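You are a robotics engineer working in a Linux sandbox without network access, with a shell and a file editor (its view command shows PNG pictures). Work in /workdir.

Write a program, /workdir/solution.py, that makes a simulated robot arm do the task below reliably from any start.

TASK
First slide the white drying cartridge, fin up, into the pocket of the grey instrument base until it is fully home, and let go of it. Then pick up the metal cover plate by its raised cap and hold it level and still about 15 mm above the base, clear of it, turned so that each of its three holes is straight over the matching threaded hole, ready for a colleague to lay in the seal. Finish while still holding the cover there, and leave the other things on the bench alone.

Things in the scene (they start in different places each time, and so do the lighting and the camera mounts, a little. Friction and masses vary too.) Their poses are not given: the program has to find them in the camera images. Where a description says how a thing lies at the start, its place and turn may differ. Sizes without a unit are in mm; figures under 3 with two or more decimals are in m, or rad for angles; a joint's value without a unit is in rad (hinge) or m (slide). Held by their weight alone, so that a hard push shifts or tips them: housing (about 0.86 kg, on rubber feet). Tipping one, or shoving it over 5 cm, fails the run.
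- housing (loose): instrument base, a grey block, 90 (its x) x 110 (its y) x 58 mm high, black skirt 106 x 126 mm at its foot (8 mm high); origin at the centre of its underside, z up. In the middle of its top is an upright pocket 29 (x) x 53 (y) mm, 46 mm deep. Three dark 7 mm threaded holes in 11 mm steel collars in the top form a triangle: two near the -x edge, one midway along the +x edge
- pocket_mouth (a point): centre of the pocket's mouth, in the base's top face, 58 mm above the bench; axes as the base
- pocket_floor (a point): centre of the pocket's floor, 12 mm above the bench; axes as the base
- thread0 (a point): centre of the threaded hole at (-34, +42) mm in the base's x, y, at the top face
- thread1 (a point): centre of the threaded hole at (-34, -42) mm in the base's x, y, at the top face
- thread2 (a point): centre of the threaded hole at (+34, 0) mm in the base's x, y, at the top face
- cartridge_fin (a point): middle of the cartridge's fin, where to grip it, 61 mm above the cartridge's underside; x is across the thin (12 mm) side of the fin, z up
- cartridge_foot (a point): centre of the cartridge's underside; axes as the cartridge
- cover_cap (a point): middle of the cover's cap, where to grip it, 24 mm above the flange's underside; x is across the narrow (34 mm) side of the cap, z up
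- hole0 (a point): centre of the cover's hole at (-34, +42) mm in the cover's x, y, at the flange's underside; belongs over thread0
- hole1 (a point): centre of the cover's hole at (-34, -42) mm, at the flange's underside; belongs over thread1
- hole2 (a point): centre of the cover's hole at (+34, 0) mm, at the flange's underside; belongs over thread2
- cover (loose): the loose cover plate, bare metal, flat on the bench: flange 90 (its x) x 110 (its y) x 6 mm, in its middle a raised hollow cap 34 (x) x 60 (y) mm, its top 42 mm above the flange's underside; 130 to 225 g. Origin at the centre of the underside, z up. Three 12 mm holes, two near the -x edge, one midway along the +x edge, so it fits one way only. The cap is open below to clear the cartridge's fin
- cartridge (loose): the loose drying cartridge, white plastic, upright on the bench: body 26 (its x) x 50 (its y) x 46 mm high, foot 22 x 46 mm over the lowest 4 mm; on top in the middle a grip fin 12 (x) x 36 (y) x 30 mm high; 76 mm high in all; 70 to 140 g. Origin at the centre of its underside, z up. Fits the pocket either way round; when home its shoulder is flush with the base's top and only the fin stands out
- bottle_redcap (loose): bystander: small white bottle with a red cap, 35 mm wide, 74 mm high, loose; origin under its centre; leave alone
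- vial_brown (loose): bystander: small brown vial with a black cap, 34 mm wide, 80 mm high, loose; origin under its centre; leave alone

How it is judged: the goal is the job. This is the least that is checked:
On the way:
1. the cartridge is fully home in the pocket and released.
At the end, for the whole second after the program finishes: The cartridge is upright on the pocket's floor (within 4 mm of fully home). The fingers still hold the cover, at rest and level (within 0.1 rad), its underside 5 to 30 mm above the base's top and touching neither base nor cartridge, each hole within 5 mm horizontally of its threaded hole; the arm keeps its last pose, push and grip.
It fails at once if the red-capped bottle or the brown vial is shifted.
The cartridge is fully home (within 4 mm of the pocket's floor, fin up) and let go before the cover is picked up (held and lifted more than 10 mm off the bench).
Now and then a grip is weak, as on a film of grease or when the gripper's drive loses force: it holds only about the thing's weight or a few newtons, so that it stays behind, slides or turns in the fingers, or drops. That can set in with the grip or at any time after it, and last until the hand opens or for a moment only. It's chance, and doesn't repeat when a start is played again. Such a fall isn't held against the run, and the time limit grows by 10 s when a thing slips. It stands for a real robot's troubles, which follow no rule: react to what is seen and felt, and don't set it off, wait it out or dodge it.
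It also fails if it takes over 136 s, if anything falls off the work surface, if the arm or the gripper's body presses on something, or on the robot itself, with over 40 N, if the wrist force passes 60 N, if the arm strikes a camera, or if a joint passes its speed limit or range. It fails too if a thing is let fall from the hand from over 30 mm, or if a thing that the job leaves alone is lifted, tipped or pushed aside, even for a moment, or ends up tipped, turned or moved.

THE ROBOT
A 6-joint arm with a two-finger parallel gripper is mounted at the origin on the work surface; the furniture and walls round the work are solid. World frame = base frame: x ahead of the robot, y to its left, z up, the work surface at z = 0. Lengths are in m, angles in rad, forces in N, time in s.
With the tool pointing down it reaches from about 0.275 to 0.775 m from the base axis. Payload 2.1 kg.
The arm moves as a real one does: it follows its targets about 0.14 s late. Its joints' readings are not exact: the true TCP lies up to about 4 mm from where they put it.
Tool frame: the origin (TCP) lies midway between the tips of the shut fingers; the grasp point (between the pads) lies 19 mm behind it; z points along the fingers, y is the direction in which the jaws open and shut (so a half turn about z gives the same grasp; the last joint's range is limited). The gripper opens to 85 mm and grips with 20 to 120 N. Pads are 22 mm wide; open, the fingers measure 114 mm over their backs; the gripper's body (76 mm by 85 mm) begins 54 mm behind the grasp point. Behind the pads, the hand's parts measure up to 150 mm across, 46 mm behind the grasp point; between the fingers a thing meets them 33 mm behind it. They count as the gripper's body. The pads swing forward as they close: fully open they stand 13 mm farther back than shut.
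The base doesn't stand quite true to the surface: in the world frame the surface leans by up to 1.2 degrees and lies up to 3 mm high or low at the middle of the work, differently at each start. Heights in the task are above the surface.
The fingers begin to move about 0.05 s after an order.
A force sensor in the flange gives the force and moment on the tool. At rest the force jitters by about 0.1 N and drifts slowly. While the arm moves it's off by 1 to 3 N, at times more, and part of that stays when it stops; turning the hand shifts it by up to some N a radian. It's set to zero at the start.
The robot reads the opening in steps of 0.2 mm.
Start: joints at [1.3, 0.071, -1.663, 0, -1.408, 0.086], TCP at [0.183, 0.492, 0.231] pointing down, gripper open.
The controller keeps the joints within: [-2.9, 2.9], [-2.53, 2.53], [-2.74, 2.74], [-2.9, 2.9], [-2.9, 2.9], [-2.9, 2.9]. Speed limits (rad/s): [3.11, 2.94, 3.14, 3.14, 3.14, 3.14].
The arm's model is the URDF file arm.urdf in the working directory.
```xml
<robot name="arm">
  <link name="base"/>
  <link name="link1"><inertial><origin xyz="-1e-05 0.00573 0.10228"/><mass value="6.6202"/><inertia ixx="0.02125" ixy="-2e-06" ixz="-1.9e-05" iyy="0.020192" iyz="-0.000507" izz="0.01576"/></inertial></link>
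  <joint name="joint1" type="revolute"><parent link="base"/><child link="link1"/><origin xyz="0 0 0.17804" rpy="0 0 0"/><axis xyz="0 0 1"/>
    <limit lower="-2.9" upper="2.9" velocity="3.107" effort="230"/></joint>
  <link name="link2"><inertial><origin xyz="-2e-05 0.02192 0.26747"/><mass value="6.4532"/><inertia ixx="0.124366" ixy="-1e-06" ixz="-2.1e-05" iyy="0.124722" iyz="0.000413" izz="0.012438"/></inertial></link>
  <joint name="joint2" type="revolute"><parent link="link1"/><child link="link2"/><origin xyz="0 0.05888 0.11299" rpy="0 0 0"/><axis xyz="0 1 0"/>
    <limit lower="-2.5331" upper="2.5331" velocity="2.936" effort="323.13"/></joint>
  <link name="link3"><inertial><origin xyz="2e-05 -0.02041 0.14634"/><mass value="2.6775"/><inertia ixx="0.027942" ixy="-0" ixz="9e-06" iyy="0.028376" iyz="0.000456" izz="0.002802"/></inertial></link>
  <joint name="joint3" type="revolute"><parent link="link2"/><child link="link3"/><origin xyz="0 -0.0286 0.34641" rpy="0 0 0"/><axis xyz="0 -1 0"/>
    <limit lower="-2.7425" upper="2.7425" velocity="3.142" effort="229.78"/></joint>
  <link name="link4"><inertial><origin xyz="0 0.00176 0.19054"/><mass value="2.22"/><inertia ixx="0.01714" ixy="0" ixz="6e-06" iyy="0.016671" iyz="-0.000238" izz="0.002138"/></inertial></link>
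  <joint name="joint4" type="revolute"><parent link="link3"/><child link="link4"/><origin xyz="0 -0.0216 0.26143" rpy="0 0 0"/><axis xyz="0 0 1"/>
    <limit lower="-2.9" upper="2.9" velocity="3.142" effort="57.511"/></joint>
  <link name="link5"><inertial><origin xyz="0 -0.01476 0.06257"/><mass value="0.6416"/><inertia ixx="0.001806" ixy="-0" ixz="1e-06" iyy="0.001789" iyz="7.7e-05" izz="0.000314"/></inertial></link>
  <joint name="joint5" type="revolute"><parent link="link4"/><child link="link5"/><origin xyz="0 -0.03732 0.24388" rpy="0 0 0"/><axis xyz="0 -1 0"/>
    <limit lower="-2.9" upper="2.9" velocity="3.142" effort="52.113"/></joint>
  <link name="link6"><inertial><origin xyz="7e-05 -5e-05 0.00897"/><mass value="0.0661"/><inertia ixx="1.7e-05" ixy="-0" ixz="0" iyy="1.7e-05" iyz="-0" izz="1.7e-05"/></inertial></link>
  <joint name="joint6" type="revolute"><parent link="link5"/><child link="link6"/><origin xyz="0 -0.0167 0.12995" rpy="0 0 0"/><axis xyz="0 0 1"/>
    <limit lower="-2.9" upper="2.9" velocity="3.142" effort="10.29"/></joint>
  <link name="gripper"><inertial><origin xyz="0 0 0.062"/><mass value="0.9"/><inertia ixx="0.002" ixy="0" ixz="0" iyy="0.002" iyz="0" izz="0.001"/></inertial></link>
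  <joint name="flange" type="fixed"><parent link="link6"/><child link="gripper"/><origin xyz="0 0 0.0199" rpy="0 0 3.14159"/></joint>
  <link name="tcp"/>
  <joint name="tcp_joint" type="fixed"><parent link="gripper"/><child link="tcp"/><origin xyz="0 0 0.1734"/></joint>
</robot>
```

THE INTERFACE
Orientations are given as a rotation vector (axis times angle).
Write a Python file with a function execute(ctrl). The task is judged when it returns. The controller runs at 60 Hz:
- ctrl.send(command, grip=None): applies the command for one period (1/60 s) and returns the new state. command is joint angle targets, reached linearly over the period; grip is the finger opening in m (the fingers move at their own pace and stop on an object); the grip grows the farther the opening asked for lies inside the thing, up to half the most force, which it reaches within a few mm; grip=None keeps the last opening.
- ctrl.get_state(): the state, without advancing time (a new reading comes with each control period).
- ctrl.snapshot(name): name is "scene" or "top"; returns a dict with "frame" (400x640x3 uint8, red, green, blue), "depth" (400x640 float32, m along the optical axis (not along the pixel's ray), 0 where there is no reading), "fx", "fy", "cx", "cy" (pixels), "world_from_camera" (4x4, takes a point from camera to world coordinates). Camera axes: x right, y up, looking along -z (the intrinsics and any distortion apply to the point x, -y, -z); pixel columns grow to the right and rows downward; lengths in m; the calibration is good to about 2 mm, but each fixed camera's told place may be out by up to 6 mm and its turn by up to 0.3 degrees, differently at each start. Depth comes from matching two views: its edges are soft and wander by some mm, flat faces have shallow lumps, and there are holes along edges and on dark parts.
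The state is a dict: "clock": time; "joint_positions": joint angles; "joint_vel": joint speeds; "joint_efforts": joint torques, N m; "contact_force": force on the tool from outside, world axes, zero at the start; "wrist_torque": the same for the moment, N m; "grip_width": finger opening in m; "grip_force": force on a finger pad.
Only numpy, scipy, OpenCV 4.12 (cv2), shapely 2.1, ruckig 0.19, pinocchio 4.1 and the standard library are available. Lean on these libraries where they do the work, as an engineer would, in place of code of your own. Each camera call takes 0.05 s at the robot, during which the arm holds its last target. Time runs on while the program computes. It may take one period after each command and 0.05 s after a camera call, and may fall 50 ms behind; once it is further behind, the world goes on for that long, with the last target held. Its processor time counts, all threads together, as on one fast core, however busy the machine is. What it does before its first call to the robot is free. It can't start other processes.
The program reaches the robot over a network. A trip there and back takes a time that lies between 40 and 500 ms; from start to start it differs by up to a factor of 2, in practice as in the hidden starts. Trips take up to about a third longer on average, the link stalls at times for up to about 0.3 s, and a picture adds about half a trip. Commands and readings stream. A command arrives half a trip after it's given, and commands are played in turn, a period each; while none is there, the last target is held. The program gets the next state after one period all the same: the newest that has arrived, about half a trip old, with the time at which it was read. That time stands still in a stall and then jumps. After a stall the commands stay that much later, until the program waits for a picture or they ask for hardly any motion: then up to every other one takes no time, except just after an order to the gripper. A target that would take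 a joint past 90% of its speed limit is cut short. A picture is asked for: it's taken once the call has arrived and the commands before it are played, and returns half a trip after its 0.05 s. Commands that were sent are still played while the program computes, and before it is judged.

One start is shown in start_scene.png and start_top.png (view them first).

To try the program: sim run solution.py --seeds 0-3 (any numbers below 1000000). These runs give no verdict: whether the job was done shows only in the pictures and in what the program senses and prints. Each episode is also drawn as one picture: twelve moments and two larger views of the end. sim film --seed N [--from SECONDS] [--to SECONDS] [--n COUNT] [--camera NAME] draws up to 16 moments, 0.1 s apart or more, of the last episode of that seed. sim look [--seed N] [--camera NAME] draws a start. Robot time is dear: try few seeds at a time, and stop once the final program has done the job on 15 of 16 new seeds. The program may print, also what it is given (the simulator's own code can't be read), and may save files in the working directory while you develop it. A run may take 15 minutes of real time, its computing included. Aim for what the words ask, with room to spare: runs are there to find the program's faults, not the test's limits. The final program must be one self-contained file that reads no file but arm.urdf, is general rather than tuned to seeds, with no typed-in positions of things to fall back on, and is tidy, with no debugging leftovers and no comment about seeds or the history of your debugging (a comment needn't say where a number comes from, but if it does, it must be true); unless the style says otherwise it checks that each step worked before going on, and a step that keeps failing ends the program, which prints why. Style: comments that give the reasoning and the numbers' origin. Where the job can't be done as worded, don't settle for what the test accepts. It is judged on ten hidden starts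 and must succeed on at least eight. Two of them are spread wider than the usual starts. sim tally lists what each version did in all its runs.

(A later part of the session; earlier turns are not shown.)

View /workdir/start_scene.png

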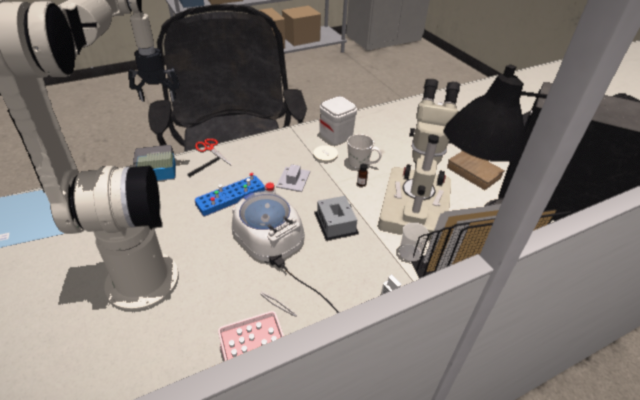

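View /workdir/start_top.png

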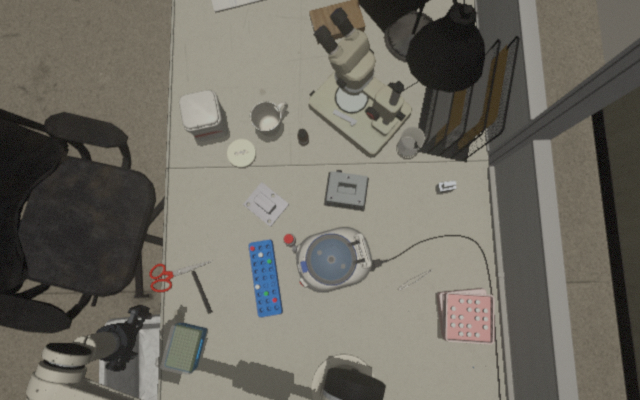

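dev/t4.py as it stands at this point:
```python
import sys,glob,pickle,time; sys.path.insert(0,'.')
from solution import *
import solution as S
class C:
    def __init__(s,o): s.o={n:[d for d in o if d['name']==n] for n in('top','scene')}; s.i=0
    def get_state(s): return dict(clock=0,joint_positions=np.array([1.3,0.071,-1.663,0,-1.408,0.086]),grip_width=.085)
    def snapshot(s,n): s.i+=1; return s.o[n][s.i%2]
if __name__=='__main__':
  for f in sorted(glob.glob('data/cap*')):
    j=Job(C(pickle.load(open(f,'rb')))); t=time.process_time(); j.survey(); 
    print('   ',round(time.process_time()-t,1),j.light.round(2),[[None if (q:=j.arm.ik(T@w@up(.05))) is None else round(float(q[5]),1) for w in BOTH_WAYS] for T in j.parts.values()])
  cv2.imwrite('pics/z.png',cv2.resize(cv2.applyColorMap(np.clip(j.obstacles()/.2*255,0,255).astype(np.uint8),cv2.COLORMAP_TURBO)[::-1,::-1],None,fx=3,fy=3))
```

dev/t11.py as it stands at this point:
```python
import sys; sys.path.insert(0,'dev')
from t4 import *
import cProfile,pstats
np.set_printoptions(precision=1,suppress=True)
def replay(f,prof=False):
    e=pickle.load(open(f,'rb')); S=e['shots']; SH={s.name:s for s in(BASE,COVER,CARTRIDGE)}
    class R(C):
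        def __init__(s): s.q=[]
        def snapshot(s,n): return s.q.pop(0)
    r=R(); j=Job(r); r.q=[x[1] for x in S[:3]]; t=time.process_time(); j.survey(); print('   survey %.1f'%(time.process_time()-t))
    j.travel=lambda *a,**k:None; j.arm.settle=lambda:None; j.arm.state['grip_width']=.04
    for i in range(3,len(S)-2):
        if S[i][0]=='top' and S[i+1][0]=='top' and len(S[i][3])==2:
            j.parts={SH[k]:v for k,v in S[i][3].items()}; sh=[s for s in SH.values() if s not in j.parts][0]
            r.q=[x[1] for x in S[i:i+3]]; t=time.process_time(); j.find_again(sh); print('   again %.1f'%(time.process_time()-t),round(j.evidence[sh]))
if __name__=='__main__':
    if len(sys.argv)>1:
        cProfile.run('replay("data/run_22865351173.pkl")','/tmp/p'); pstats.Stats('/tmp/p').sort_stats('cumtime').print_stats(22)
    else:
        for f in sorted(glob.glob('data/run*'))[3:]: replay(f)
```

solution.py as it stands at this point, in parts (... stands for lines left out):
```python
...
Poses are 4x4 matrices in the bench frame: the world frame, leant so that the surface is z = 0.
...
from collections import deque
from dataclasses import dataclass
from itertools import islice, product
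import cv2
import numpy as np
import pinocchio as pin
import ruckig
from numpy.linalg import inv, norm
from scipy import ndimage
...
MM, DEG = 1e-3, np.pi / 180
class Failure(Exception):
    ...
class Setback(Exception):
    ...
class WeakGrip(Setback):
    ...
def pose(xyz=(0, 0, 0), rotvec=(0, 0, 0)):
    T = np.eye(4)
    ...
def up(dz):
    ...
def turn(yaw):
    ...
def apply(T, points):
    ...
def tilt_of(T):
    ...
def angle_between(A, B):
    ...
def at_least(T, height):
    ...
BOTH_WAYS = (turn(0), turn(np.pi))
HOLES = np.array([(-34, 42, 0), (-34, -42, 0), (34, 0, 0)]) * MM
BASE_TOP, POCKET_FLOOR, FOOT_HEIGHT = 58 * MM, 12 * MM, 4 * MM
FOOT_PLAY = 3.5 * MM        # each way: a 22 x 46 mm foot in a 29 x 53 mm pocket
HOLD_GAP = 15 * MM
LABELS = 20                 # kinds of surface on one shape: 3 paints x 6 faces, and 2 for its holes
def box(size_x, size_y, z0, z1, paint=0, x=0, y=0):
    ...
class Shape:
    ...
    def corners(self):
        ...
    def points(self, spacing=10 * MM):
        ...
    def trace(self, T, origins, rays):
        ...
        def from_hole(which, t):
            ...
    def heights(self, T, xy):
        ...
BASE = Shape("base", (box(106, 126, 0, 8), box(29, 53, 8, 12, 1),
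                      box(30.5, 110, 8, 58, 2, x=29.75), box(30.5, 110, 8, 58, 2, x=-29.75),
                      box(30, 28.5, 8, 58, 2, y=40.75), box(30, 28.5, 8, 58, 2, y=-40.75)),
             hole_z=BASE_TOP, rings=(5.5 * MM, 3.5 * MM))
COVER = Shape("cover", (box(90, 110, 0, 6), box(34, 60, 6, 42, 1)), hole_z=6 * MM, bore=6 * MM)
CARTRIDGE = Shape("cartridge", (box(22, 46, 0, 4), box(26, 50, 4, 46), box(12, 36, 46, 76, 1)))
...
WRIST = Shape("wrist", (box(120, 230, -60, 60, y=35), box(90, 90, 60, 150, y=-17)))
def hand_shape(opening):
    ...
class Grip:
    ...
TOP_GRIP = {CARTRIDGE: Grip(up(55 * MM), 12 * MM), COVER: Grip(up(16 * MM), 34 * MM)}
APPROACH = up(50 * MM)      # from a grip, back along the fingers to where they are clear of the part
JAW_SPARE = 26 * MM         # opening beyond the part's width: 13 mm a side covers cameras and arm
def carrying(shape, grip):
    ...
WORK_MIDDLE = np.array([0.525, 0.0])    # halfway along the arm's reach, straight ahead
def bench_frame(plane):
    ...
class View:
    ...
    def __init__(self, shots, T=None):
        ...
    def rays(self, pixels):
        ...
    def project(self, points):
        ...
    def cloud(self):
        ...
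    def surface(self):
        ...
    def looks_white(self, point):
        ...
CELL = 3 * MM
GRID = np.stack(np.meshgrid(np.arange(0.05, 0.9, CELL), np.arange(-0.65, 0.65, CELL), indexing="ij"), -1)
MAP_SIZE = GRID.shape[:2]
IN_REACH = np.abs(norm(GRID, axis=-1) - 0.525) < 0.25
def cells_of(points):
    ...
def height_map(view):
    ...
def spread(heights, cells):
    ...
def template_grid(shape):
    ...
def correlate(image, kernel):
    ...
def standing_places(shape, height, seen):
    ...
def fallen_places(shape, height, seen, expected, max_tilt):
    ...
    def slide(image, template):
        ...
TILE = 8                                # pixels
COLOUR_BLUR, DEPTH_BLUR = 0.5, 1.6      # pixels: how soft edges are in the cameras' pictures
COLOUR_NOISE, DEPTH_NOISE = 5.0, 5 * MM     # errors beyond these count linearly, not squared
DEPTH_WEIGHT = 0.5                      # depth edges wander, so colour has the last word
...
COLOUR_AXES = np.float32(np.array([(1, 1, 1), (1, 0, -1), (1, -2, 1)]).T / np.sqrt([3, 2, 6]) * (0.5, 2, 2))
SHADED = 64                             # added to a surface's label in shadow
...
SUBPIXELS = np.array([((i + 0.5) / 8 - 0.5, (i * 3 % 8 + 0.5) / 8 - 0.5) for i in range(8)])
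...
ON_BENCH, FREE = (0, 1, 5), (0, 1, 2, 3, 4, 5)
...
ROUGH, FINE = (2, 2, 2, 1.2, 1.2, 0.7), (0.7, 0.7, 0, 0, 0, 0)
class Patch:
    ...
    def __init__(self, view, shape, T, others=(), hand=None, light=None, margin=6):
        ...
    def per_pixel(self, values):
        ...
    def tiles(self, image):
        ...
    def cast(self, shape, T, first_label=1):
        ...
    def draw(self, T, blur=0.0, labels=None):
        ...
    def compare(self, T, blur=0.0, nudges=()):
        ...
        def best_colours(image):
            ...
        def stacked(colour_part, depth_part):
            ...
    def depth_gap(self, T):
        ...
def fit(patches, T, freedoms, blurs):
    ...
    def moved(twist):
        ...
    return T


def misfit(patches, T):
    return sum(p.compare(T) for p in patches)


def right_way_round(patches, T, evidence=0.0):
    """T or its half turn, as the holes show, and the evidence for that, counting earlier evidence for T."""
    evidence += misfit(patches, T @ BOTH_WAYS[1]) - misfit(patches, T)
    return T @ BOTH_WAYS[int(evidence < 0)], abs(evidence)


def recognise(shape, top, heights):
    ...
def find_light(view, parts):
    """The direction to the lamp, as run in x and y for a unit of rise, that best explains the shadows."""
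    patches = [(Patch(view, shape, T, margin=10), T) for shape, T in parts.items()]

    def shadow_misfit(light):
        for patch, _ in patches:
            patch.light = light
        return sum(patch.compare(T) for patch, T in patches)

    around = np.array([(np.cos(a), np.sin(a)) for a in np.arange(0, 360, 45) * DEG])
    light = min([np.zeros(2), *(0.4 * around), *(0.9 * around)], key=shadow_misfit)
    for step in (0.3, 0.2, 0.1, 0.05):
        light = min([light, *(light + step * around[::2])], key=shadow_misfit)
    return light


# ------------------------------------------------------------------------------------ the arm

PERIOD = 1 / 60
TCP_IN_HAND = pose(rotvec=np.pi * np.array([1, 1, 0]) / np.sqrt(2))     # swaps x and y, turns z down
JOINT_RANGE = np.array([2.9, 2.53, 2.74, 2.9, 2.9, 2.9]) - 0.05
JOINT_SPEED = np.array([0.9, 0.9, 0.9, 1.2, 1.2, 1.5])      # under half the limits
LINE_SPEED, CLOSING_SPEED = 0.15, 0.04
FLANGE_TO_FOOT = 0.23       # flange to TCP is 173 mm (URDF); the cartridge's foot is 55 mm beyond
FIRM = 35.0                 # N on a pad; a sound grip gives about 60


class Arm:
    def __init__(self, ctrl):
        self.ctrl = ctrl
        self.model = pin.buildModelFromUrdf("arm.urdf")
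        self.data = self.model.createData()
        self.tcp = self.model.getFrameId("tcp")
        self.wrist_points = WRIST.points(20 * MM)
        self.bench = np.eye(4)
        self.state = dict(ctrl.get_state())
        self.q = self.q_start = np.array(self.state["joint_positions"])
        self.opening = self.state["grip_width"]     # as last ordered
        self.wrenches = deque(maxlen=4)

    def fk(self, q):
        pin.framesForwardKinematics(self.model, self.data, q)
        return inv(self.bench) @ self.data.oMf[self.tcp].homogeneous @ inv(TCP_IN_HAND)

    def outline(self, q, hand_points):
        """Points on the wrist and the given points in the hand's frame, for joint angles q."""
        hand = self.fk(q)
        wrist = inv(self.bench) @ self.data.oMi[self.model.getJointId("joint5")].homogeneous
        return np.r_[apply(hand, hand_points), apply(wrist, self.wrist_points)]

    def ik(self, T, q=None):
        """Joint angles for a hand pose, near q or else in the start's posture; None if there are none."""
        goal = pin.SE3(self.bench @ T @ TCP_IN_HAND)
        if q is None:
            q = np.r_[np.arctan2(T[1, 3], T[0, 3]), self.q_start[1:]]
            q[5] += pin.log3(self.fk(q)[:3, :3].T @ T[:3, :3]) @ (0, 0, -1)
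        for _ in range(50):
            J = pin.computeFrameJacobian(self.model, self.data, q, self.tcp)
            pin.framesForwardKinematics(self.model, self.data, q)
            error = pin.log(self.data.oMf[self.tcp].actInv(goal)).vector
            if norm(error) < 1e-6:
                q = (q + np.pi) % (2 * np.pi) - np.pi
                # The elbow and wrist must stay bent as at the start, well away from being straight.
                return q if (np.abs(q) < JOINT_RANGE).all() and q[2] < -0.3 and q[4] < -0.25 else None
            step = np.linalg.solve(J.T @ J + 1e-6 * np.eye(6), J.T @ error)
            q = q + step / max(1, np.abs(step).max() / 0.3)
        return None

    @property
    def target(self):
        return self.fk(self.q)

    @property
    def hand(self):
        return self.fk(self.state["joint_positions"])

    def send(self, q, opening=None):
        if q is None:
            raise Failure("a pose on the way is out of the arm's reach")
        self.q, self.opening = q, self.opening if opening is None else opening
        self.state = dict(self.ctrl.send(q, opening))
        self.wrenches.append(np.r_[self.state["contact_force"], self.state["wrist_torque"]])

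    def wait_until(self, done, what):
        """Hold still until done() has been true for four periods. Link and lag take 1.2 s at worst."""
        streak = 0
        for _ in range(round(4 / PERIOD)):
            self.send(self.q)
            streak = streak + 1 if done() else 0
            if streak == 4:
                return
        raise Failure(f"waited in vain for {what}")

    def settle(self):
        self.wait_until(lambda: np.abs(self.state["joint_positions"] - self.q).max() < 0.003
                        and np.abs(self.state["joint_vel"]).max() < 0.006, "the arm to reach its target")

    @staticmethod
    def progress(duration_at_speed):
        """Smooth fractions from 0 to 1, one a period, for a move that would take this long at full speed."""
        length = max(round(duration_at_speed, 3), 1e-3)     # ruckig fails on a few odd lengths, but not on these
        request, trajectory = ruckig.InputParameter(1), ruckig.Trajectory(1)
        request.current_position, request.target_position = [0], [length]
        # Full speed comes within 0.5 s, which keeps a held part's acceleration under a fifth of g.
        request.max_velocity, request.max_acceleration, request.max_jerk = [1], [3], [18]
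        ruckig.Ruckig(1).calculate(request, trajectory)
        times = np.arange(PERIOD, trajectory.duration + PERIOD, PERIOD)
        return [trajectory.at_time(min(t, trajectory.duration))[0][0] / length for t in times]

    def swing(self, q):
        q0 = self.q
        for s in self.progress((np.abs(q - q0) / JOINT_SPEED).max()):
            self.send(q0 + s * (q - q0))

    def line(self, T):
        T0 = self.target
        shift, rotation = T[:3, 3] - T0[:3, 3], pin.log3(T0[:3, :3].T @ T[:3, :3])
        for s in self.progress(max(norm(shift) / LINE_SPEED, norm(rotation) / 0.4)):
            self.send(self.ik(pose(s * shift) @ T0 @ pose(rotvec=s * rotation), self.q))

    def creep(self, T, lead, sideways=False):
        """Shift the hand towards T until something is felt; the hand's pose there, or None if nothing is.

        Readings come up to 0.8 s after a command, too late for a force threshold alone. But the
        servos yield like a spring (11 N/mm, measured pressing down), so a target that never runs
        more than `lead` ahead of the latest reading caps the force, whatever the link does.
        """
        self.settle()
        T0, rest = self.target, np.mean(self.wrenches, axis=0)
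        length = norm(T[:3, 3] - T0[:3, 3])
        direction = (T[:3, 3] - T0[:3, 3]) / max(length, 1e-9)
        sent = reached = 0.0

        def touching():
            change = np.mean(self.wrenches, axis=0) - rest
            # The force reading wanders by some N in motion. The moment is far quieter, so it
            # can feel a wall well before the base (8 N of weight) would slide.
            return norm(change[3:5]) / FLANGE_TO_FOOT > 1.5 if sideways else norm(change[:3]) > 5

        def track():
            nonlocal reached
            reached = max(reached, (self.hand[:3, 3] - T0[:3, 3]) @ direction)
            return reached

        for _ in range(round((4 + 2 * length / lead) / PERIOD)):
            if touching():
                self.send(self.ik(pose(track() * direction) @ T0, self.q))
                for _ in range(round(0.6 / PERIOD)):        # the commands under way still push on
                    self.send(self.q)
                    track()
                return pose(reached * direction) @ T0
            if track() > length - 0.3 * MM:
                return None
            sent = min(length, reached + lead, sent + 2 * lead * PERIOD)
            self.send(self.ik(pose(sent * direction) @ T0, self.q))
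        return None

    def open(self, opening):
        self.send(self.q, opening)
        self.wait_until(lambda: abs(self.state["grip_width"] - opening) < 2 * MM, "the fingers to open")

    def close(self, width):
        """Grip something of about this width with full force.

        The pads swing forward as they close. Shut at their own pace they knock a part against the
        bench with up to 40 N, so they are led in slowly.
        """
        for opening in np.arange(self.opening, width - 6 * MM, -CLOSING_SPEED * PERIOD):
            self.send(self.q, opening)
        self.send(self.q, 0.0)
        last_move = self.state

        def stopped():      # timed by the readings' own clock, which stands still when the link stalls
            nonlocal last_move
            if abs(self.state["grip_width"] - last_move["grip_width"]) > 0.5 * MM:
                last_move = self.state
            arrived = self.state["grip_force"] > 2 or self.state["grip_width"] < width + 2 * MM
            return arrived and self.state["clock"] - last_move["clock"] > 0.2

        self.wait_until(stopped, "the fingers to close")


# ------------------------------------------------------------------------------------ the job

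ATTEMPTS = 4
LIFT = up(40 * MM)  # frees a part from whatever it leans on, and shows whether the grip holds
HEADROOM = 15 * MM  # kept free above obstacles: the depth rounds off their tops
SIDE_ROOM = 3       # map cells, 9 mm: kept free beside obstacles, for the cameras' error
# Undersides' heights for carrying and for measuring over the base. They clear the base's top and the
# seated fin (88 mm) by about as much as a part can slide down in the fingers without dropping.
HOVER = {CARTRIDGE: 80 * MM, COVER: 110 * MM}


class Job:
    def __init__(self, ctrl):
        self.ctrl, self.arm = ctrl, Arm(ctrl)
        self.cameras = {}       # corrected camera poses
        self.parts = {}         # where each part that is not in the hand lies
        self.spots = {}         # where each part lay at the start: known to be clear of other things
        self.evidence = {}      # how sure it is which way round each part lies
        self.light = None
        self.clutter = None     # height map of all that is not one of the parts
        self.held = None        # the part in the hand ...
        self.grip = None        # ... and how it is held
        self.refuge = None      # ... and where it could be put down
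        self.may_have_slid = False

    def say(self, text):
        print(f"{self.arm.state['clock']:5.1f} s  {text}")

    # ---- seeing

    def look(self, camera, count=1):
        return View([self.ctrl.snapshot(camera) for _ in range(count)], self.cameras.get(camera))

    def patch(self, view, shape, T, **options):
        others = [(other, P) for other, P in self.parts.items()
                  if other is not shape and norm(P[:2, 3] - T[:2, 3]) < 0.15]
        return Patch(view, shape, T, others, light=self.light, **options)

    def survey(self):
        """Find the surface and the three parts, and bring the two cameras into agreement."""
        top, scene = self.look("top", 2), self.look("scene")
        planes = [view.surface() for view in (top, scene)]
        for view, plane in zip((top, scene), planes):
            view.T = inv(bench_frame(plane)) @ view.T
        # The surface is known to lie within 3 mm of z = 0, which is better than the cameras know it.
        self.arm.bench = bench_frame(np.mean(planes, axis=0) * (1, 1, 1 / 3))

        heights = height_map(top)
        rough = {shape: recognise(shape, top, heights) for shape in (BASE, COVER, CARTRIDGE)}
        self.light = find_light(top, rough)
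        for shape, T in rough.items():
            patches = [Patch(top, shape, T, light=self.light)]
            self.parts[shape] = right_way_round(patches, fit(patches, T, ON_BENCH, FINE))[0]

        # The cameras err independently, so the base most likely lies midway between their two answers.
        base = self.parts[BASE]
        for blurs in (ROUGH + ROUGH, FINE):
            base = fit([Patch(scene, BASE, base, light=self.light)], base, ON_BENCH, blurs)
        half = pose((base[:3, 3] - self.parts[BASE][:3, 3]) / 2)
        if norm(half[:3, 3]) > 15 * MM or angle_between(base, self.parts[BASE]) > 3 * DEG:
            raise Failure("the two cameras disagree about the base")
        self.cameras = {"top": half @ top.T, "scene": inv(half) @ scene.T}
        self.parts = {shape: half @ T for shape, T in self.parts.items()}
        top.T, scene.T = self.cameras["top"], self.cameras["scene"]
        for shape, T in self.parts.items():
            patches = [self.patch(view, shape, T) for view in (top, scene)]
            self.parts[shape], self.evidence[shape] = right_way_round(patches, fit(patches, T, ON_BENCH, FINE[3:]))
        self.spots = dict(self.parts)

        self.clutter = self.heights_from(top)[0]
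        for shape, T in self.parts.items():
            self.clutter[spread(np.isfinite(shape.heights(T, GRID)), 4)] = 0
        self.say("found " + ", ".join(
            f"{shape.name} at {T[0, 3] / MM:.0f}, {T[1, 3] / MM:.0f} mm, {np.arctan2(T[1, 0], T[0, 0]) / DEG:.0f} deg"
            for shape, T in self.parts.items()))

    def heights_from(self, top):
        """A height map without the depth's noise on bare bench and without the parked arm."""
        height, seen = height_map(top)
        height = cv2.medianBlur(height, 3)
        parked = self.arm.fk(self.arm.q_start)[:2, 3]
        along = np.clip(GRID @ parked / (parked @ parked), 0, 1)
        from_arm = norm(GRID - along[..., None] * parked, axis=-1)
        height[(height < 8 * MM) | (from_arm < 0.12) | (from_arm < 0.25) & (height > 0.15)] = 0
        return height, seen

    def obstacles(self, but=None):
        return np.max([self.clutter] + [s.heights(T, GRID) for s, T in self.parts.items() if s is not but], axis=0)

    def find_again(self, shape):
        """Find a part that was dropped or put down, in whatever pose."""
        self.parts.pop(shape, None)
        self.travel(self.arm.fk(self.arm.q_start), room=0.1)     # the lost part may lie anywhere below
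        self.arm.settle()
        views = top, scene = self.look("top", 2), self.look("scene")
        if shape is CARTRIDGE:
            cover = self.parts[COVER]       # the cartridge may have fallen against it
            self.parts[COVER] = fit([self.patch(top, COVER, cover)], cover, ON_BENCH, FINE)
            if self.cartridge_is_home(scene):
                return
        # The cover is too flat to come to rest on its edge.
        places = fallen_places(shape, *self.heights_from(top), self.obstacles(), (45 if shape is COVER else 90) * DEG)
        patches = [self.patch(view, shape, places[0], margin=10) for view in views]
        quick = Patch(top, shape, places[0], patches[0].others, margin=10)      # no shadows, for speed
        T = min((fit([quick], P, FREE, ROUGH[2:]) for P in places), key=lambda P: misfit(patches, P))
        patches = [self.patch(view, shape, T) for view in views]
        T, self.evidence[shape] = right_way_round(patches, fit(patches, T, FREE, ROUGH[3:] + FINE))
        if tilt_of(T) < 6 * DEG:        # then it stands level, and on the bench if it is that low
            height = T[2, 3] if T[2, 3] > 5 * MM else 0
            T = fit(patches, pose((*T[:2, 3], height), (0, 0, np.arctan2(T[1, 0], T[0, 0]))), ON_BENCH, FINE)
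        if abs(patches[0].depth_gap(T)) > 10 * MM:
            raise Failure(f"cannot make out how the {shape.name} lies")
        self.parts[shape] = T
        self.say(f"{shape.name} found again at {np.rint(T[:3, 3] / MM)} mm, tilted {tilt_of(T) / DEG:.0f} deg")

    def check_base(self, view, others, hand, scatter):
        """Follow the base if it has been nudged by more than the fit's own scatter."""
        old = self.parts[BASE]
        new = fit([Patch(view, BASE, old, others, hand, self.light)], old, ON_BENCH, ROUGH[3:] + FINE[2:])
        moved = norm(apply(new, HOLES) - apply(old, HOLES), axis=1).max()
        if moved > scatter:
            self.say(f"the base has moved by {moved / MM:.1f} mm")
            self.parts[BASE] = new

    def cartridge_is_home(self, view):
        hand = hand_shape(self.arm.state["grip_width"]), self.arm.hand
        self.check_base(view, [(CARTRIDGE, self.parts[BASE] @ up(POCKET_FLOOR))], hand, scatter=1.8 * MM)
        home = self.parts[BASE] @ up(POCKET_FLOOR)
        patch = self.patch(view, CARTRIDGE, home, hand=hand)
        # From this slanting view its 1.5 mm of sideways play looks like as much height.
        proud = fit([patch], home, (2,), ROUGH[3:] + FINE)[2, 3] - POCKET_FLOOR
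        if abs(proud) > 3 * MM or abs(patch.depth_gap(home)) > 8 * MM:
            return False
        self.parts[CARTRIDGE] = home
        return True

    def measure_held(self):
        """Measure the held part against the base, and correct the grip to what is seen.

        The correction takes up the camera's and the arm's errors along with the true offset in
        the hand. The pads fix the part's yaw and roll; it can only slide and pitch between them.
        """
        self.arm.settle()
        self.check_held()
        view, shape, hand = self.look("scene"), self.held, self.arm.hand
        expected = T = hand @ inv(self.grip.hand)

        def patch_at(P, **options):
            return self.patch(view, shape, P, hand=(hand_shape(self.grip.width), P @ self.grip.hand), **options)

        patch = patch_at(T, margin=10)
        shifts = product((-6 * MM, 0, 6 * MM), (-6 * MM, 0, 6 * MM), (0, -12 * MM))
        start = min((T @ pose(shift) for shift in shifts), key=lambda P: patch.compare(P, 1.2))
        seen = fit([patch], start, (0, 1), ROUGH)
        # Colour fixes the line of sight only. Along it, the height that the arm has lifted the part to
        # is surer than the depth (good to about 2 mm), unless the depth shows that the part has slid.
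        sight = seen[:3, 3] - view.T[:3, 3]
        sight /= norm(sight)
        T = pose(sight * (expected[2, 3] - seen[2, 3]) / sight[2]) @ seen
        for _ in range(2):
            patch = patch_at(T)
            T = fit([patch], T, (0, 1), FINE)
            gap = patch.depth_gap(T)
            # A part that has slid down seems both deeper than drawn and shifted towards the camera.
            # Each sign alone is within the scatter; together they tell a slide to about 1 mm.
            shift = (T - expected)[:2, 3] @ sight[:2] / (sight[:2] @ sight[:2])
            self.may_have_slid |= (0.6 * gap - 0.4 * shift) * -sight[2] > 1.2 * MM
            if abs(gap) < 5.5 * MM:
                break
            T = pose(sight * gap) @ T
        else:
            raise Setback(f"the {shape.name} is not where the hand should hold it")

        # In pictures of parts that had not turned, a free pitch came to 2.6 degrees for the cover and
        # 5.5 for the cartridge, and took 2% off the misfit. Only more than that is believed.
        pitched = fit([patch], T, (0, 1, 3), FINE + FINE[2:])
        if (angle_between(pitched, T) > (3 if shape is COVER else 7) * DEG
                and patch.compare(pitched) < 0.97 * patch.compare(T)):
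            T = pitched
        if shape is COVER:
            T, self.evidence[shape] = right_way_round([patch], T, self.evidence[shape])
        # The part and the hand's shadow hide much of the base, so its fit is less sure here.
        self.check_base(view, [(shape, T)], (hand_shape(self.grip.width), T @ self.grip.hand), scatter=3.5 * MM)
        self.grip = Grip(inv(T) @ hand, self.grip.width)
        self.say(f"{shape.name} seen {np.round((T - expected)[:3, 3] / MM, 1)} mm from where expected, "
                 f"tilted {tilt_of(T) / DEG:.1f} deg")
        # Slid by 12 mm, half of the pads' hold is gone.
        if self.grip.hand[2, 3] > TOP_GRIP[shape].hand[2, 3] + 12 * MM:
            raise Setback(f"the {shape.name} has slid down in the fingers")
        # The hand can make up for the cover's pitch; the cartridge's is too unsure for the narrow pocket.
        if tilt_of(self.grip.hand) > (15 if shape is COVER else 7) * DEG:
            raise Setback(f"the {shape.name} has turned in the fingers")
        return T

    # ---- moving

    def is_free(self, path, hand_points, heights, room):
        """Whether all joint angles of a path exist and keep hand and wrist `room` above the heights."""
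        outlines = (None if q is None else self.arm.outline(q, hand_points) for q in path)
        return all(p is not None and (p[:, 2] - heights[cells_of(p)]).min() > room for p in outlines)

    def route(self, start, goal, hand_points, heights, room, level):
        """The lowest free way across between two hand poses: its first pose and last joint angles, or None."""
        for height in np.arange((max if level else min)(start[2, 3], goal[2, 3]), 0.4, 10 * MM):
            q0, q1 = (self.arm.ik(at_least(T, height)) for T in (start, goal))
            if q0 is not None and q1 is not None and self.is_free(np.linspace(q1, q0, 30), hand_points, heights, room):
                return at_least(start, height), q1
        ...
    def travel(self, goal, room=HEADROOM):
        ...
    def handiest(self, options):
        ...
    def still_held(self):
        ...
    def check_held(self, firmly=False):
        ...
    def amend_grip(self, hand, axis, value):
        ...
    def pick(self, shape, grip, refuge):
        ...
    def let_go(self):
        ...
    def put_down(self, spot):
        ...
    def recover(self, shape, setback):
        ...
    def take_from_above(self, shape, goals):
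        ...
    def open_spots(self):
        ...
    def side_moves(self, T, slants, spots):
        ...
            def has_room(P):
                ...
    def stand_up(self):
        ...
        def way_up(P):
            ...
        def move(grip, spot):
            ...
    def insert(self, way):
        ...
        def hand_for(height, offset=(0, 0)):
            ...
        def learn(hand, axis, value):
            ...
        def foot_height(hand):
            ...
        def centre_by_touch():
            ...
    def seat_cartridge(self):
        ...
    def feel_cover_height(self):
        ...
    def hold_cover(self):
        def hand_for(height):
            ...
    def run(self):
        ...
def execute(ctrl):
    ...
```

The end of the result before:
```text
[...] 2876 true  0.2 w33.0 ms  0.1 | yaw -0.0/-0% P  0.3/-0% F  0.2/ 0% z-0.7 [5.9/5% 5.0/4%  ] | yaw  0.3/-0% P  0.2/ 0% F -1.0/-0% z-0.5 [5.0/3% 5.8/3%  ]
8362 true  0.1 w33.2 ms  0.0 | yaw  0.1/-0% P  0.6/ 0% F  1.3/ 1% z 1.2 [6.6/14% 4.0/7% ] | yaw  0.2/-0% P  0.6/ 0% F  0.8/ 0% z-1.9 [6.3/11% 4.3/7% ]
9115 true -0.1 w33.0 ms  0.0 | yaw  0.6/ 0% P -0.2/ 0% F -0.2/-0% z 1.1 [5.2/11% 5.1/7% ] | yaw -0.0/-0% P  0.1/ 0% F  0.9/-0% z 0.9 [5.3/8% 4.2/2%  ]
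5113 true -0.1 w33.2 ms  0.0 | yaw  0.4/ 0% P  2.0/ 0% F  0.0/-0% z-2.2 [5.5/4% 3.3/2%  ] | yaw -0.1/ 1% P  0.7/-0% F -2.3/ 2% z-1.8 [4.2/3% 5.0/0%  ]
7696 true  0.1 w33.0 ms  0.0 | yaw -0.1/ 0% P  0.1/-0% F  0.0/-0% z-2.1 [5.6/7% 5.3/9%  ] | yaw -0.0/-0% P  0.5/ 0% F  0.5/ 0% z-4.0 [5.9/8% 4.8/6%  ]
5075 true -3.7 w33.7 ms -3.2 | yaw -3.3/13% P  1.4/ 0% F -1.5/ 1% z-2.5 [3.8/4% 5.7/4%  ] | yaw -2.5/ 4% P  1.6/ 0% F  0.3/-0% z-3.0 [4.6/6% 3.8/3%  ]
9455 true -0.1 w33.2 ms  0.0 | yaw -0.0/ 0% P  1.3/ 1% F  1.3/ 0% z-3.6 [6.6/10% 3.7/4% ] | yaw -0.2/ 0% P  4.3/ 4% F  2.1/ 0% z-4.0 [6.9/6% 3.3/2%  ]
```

```bash
cd /workdir; python - <<'E'
s=open('solution.py').read()
def rep(a,b,n=1):
    global s
    assert s.count(a)==n,a
    s=s.replace(a,b)
a=s.index("    def measure_held"); b=s.index("    # ---- moving")
s=s[:a]+'''    def measure_held(self):
        """Measure the held part against the base, and correct the grip to what is seen.

        The correction takes up the camera's and the arm's errors along with the true offset in the hand.
        """
        self.arm.settle()
        self.check_held()
        view, shape, hand = self.look("scene"), self.held, self.arm.hand
        expected = hand @ inv(self.grip.hand)
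        sight = expected[:3, 3] - view.T[:3, 3]
        sight /= norm(sight)

        def patch_at(P, **options):
            return self.patch(view, shape, P, hand=(hand_shape(self.grip.width), P @ self.grip.hand), **options)

        def as_high_as(P, other):
            return pose(sight * (other[2, 3] - P[2, 3]) / sight[2]) @ P

        # Colour fixes the line of sight only. Along it, the height that the arm has lifted the part to
        # is surer than the depth (good to about 2 mm), unless the depth shows that the part has slid.
        patch = patch_at(expected, margin=10)
        shifts = product((-6 * MM, 0, 6 * MM), (-6 * MM, 0, 6 * MM), (0, -12 * MM))
        start = min((expected @ pose(shift) for shift in shifts), key=lambda P: patch.compare(P, 1.2))
        T = as_high_as(fit([patch], start, (0, 1), ROUGH), expected)
        for _ in range(2):
            patch = patch_at(T)
            T = fit([patch], T, (0, 1), FINE)
            gap = patch.depth_gap(T)
            # A part that has slid down seems both deeper than drawn and shifted towards the camera.
            # Each sign alone is within the scatter; together they tell a slide to about 1 mm.
            shift = (T - expected)[:2, 3] @ sight[:2] / (sight[:2] @ sight[:2])
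            self.may_have_slid |= (0.6 * gap - 0.4 * shift) * -sight[2] > 1.2 * MM
            if -9 * MM < gap < 5.5 * MM:        # parts slide down, not up, so "nearer" needs more proof
                break
            T = pose(sight * gap) @ T
        else:
            raise Setback(f"the {shape.name} is not where the hand should hold it")

        def clearly_better(P, other):
            """For parts that had not turned, letting them turn in the fit took up to 2% off the misfit."""
            return patch.compare(P) < 0.98 * patch.compare(other)

        if shape is COVER:      # the pads square up the thin fin, but friction can lock them askew on the wide cap
            turned = fit([patch], T, (0, 1, 5), FINE)
            T, self.evidence[shape] = right_way_round([patch], turned if clearly_better(turned, T) else T,
                                                      self.evidence[shape])
        # A wrong height can mimic a pitch between the pads, so the height is free in both of these fits.
        level = fit([patch], T, (0, 1, 2), FINE[2:])
        pitched = fit([patch], level, (0, 1, 2, 3), FINE + FINE[4:])
        if angle_between(pitched, level) > PITCH_SCATTER[shape] and clearly_better(pitched, level):
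            T, self.may_have_slid = as_high_as(pitched, T), True

        # The part and the hand's shadow hide much of the base, so its fit is less sure here.
        self.check_base(view, [(shape, T)], (hand_shape(self.grip.width), T @ self.grip.hand), scatter=3.5 * MM)
        self.grip = Grip(inv(T) @ hand, self.grip.width)
        self.say(f"{shape.name} seen {np.round((T - expected)[:3, 3] / MM, 1)} mm and "
                 f"{angle_between(T, expected) / DEG:.1f} deg from where expected")
        # Slid by 12 mm, half of the pads' hold is gone.
        if self.grip.hand[2, 3] > TOP_GRIP[shape].hand[2, 3] + 12 * MM:
            raise Setback(f"the {shape.name} has slid down in the fingers")
        # The hand can make up for the cover's pitch; the cartridge's is too unsure for the narrow pocket.
        if tilt_of(self.grip.hand) > (15 * DEG if shape is COVER else PITCH_SCATTER[shape]):
            raise Setback(f"the {shape.name} has turned in the fingers")
        return T

'''+s[b:]
rep("HOVER = {CARTRIDGE: 80 * MM, COVER: 110 * MM}\n","HOVER = {CARTRIDGE: 80 * MM, COVER: 110 * MM}\nPITCH_SCATTER = {CARTRIDGE: 7 * DEG, COVER: 3 * DEG}    # how far a level part's fitted pitch may stray\n")
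rep('''def right_way_round''','''def fit_standing(patches, T):
    """Fit a level part from several yaws, since the edge of the arm's shadow can trap a single fit."""
    fits = (fit(patches, T @ turn(yaw * DEG), ON_BENCH, FINE[:5]) for yaw in (-5, 0, 5))
    return min(fits, key=lambda P: misfit(patches, P))


def right_way_round''')
rep("""            self.parts[shape], self.evidence[shape] = right_way_round(patches, fit(patches, T, ON_BENCH, FINE[3:]))
""","""            T = T if shape is BASE else fit_standing(patches, T)
            self.parts[shape], self.evidence[shape] = right_way_round(patches, T)
""")
rep("T = fit(patches, pose((*T[:2, 3], height), (0, 0, np.arctan2(T[1, 0], T[0, 0]))), ON_BENCH, FINE)","T = fit_standing(patches, pose((*T[:2, 3], height), (0, 0, np.arctan2(T[1, 0], T[0, 0]))))")
open('solution.py','w').write(s)
E
awk 'length>120' solution.py
cat > dev/t17.py <<'E'
import sys; sys.path.insert(0,'dev')
from t4 import *
from multiprocessing import Pool
SH={s.name:s for s in(BASE,COVER,CARTRIDGE)}
def one(f):
    e=pickle.load(open(f,'rb')); out=[]; seen={}
    class R(C):
        def __init__(s): pass
        def snapshot(s,n): return s.d
    r=R(); j=Job(r); j.cameras=e['cams']; j.light=e['light']; j.arm.bench=e['bench']; j.arm.settle=lambda:None; j.say=lambda t:out.append(t.replace(' from where expected','').replace('seen ','').replace('cartridge','C').replace('cover','V')+('*' if j.may_have_slid else ''))
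    for n,d,st,parts,held,grip,hand in e['shots']:
        if not held or seen.get(held,0)>=(2 if held=='cover' else 1): continue
        if held not in seen: j.grip=Grip(*grip); j.may_have_slid=False
        seen[held]=seen.get(held,0)+1; r.d=d; j.arm.state=st; j.parts={SH[k]:v for k,v in parts.items()}; j.held=SH[held]; j.evidence={COVER:100}
        try: j.measure_held()
        except Setback as x: out.append('SETBACK '+str(x))
    return f[-8:-4]+' '+' | '.join(out)
if __name__=='__main__': print('\n'.join(Pool(4).map(one,sorted(glob.glob('data/run*')))))
E
OMP_NUM_THREADS=1 python dev/t17.py;  OMP_NUM_THREADS=1 python dev/t11.py | grep -v "survey\|again [0-9]" | cut -c1-125
```

```text
9790 C [-1.8  1.2 -0. ] mm and 0.0 deg | V [ 0.7 -0.8  0. ] mm and 0.0 deg | V [ 0.3 -0.   0. ] mm and 0.0 deg
6896 C [-5.7 -1.   0. ] mm and 0.0 deg | V [-5.5  2.4 -0. ] mm and 0.0 deg | V [ 0.5 -0.5 -0. ] mm and 0.0 deg
3262 C [-1.1 -3.2 -0. ] mm and 0.0 deg* | V [-0.2 -2.6  0. ] mm and 0.0 deg | V [-0.1  0.8 -0. ] mm and 0.0 deg
9133 C [ 0.1  0.9 -0. ] mm and 0.0 deg | V [0.1 0.3 0. ] mm and 0.0 deg | V [0.6 1.  0. ] mm and 0.0 deg
3593 C [ 0.1  1.6 -0. ] mm and 0.0 deg | V [0.6 0.9 0. ] mm and 0.0 deg | V [-0.1  0.4  0. ] mm and 0.0 deg
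3482 C [-0.4  0.9 -0. ] mm and 0.0 deg
1270 C [1.1 2.6 0. ] mm and 0.0 deg | V [ 0.5 -0.8  0. ] mm and 0.0 deg* | V [-0.1  0.1  0. ] mm and 0.0 deg*
0055 
7033 C [-1.9 -2.5 -3.6] mm and 0.0 deg* | V [-0.6  0.6  0. ] mm and 0.0 deg | V [-0.3  0.1  0. ] mm and 0.0 deg
1115 C [-0.8 -0.6 -0. ] mm and 0.0 deg | V [-0.1 -0.5  0. ] mm and 0.0 deg | V [ 0.2  0.1 -0. ] mm and 0.0 deg
1173 C [ 0.3  1.5 -0. ] mm and 0.0 deg | V [ 0.1  0.5 -0. ] mm and 0.0 deg | V [ 0.  -0.1 -0. ] mm and 0.0 deg
4080 C [-0.4  0.1 -0. ] mm and 0.0 deg | V [-0.9  0.1 -0. ] mm and 0.0 deg* | V [-0.2 -0.4 -0. ] mm and 0.0 deg*
3853 C [ 2. -1. -0.] mm and 0.0 deg | V [ 3.4  0.2 -0. ] mm and 0.0 deg | V [-0.8 -0.6 -0. ] mm and 0.0 deg
8085 C [1. 1. 0.] mm and 0.0 deg | V [ 0.1 -1.  -0. ] mm and 0.0 deg | V [-0.8 -0.2 -0. ] mm and 0.0 deg
2678 C [ 0.7  1.5 -0. ] mm and 0.0 deg | V [-1.2 -1.6  0. ] mm and 0.0 deg | V [0.6 0.5 0. ] mm and 0.0 deg
5309 C [-2.6  0.3 -4.3] mm and 0.0 deg* | V [-2.6  0.2 -0. ] mm and 0.0 deg | V [-0.5  0.   0. ] mm and 0.0 deg
7126 C [-0.6  0.5  0. ] mm and 0.0 deg | V [-0.7  0.7  0. ] mm and 0.0 deg | V [-1.1  1.3 -0. ] mm and 0.0 deg
7126 C [-0.2  1.5  0. ] mm and 0.0 deg | V [-0.3 -1.3  0. ] mm and 0.0 deg* | V [0.4 0.4 0. ] mm and 0.0 deg*
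6676 C [3.1 3.  0. ] mm and 0.0 deg | V [2.3 1.9 0. ] mm and 0.0 deg | V [ 0.4  0.1 -0. ] mm and 0.0 deg
7357 C [-1.8 -0.  -0. ] mm and 0.0 deg | V [-1.1  0.8  0. ] mm and 0.0 deg | V [ 0.2 -0.5  0. ] mm and 0.0 deg
2876 C [-2.6 -0.3 -0. ] mm and 0.0 deg* | V [-3.1  0.9 -0. ] mm and 0.0 deg* | V [ 1.1 -0.3 -0. ] mm and 0.0 deg*
8362 C [0.6 0.4 0. ] mm and 0.0 deg | V [-0.6 -1.5  0. ] mm and 0.0 deg | V [ 0.3 -0.1  0. ] mm and 0.0 deg*
9115 C [-2.9 -1.9 -0. ] mm and 0.0 deg | V [-3.  -2.8 -0. ] mm and 0.0 deg | V [-0.4 -0.7  0. ] mm and 0.0 deg
5113 C [-0.4  1.3 -0. ] mm and 0.0 deg | V [-1.5 -1.7  0. ] mm and 0.0 deg* | V [0.6 0.7 0. ] mm and 0.0 deg*
7696 C [ 0.7 -1.6  0. ] mm and 0.0 deg* | V [-1.2 -2.6  0. ] mm and 0.0 deg* | V [ 2.1  3.8 -4.2] mm and 0.0 deg*
5075 C [ 1.  -0.6  0. ] mm and 0.0 deg | V [-0.3  0.3 -0. ] mm and 3.2 deg* | V [-0.3  0.   0.1] mm and 0.9 deg*
9455 C [4.4 3.5 0. ] mm and 0.0 deg | V [ 2.2 -2.3 -0. ] mm and 0.0 deg* | V [0.2 0.7 0. ] mm and 0.0 deg*
  0.0 s  found base at 544, 77 mm, -16 deg, cover at 532, -349 mm, -55 deg, cartridge at 485, 248 mm, 144 deg
  0.0 s  cover found again at [546.  78.  58.] mm, tilted 0 deg
  0.0 s  found base at 544, 77 mm, -16 deg, cover at 532, -349 mm, -55 deg, cartridge at 485, 248 mm, 144 deg
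  0.0 s  cover found again at [ 527. -347.    0.] mm, tilted 0 deg
  0.0 s  found base at 580, 132 mm, -13 deg, cover at 453, -178 mm, -45 deg, cartridge at 588, 371 mm, 170 deg
  0.0 s  cartridge found again at [613. 305.   0.] mm, tilted 0 deg
  0.0 s  found base at 590, 164 mm, -10 deg, cover at 477, -219 mm, -34 deg, cartridge at 535, 335 mm, 10 deg
  0.0 s  cover found again at [584.  10.   0.] mm, tilted 0 deg
  0.0 s  found base at 580, 132 mm, -13 deg, cover at 453, -178 mm, -45 deg, cartridge at 588, 371 mm, 170 deg
  0.0 s  cartridge found again at [591. 341.  14.] mm, tilted 90 deg
  0.0 s  found base at 578, -13 mm, -18 deg, cover at 570, 340 mm, -15 deg, cartridge at 509, -124 mm, 31 deg
  0.0 s  cover found again at [615. 103.   0.] mm, tilted 0 deg
  0.0 s  found base at 580, 132 mm, -13 deg, cover at 453, -178 mm, -45 deg, cartridge at 588, 371 mm, 170 deg
  0.0 s  cartridge found again at [602. 335.  13.] mm, tilted 83 deg
  0.0 s  cartridge found again at [531. 317.   0.] mm, tilted 0 deg
  0.0 s  found base at 582, -34 mm, -6 deg, cover at 512, -215 mm, 38 deg, cartridge at 488, 209 mm, 27 deg
  0.0 s  cartridge found again at [589. -32.  49.] mm, tilted 27 deg
  0.0 s  cover found again at [583. -34.  58.] mm, tilted 0 deg
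  0.0 s  found base at 572, 85 mm, 3 deg, cover at 541, -186 mm, 11 deg, cartridge at 515, 298 mm, 8 deg
  0.0 s  found base at 566, 101 mm, -19 deg, cover at 527, 277 mm, 19 deg, cartridge at 587, -310 mm, -0 deg
  0.0 s  found base at 571, -69 mm, 14 deg, cover at 526, 303 mm, 7 deg, cartridge at 624, -242 mm, 15 deg
  0.0 s  found base at 595, 36 mm, -8 deg, cover at 466, -269 mm, -12 deg, cartridge at 540, 352 mm, 2 deg
  0.0 s  cover found again at [ 466. -269.    0.] mm, tilted 0 deg
  0.0 s  found base at 570, 120 mm, -15 deg, cover at 476, 374 mm, 9 deg, cartridge at 587, -230 mm, 8 deg
  0.0 s  found base at 541, 59 mm, -2 deg, cover at 527, 362 mm, -29 deg, cartridge at 492, -271 mm, 135 deg
  0.0 s  found base at 563, -64 mm, 9 deg, cover at 427, -232 mm, 26 deg, cartridge at 601, 211 mm, 163 deg
  0.0 s  found base at 583, 147 mm, 0 deg, cover at 478, -358 mm, 4 deg, cartridge at 517, 351 mm, 31 deg
  0.0 s  cover found again at [ 477. -358.    0.] mm, tilted 0 deg
  0.0 s  found base at 569, -32 mm, -13 deg, cover at 495, 345 mm, 7 deg, cartridge at 464, -221 mm, 150 deg
  0.0 s  found base at 556, 77 mm, -12 deg, cover at 490, 271 mm, -32 deg, cartridge at 432, -199 mm, 25 deg
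  0.0 s  found base at 570, -89 mm, 3 deg, cover at 434, -309 mm, -44 deg, cartridge at 541, 287 mm, 21 deg
  0.0 s  found base at 588, -69 mm, -7 deg, cover at 498, -187 mm, 48 deg, cartridge at 517, 185 mm, 31 deg
  0.0 s  found base at 544, 77 mm, -16 deg, cover at 532, -349 mm, -55 deg, cartridge at 485, 248 mm, 144 deg
  0.0 s  found base at 587, 8 mm, 3 deg, cover at 546, 189 mm, -17 deg, cartridge at 476, -249 mm, 9 deg
  0.0 s  found base at 573, 94 mm, -11 deg, cover at 500, 375 mm, -5 deg, cartridge at 579, -193 mm, 162 deg
  0.0 s  found base at 589, -86 mm, -13 deg, cover at 523, -307 mm, 25 deg, cartridge at 522, 404 mm, 7 deg
  0.0 s  cartridge found again at [525. 404.   0.] mm, tilted 0 deg
```

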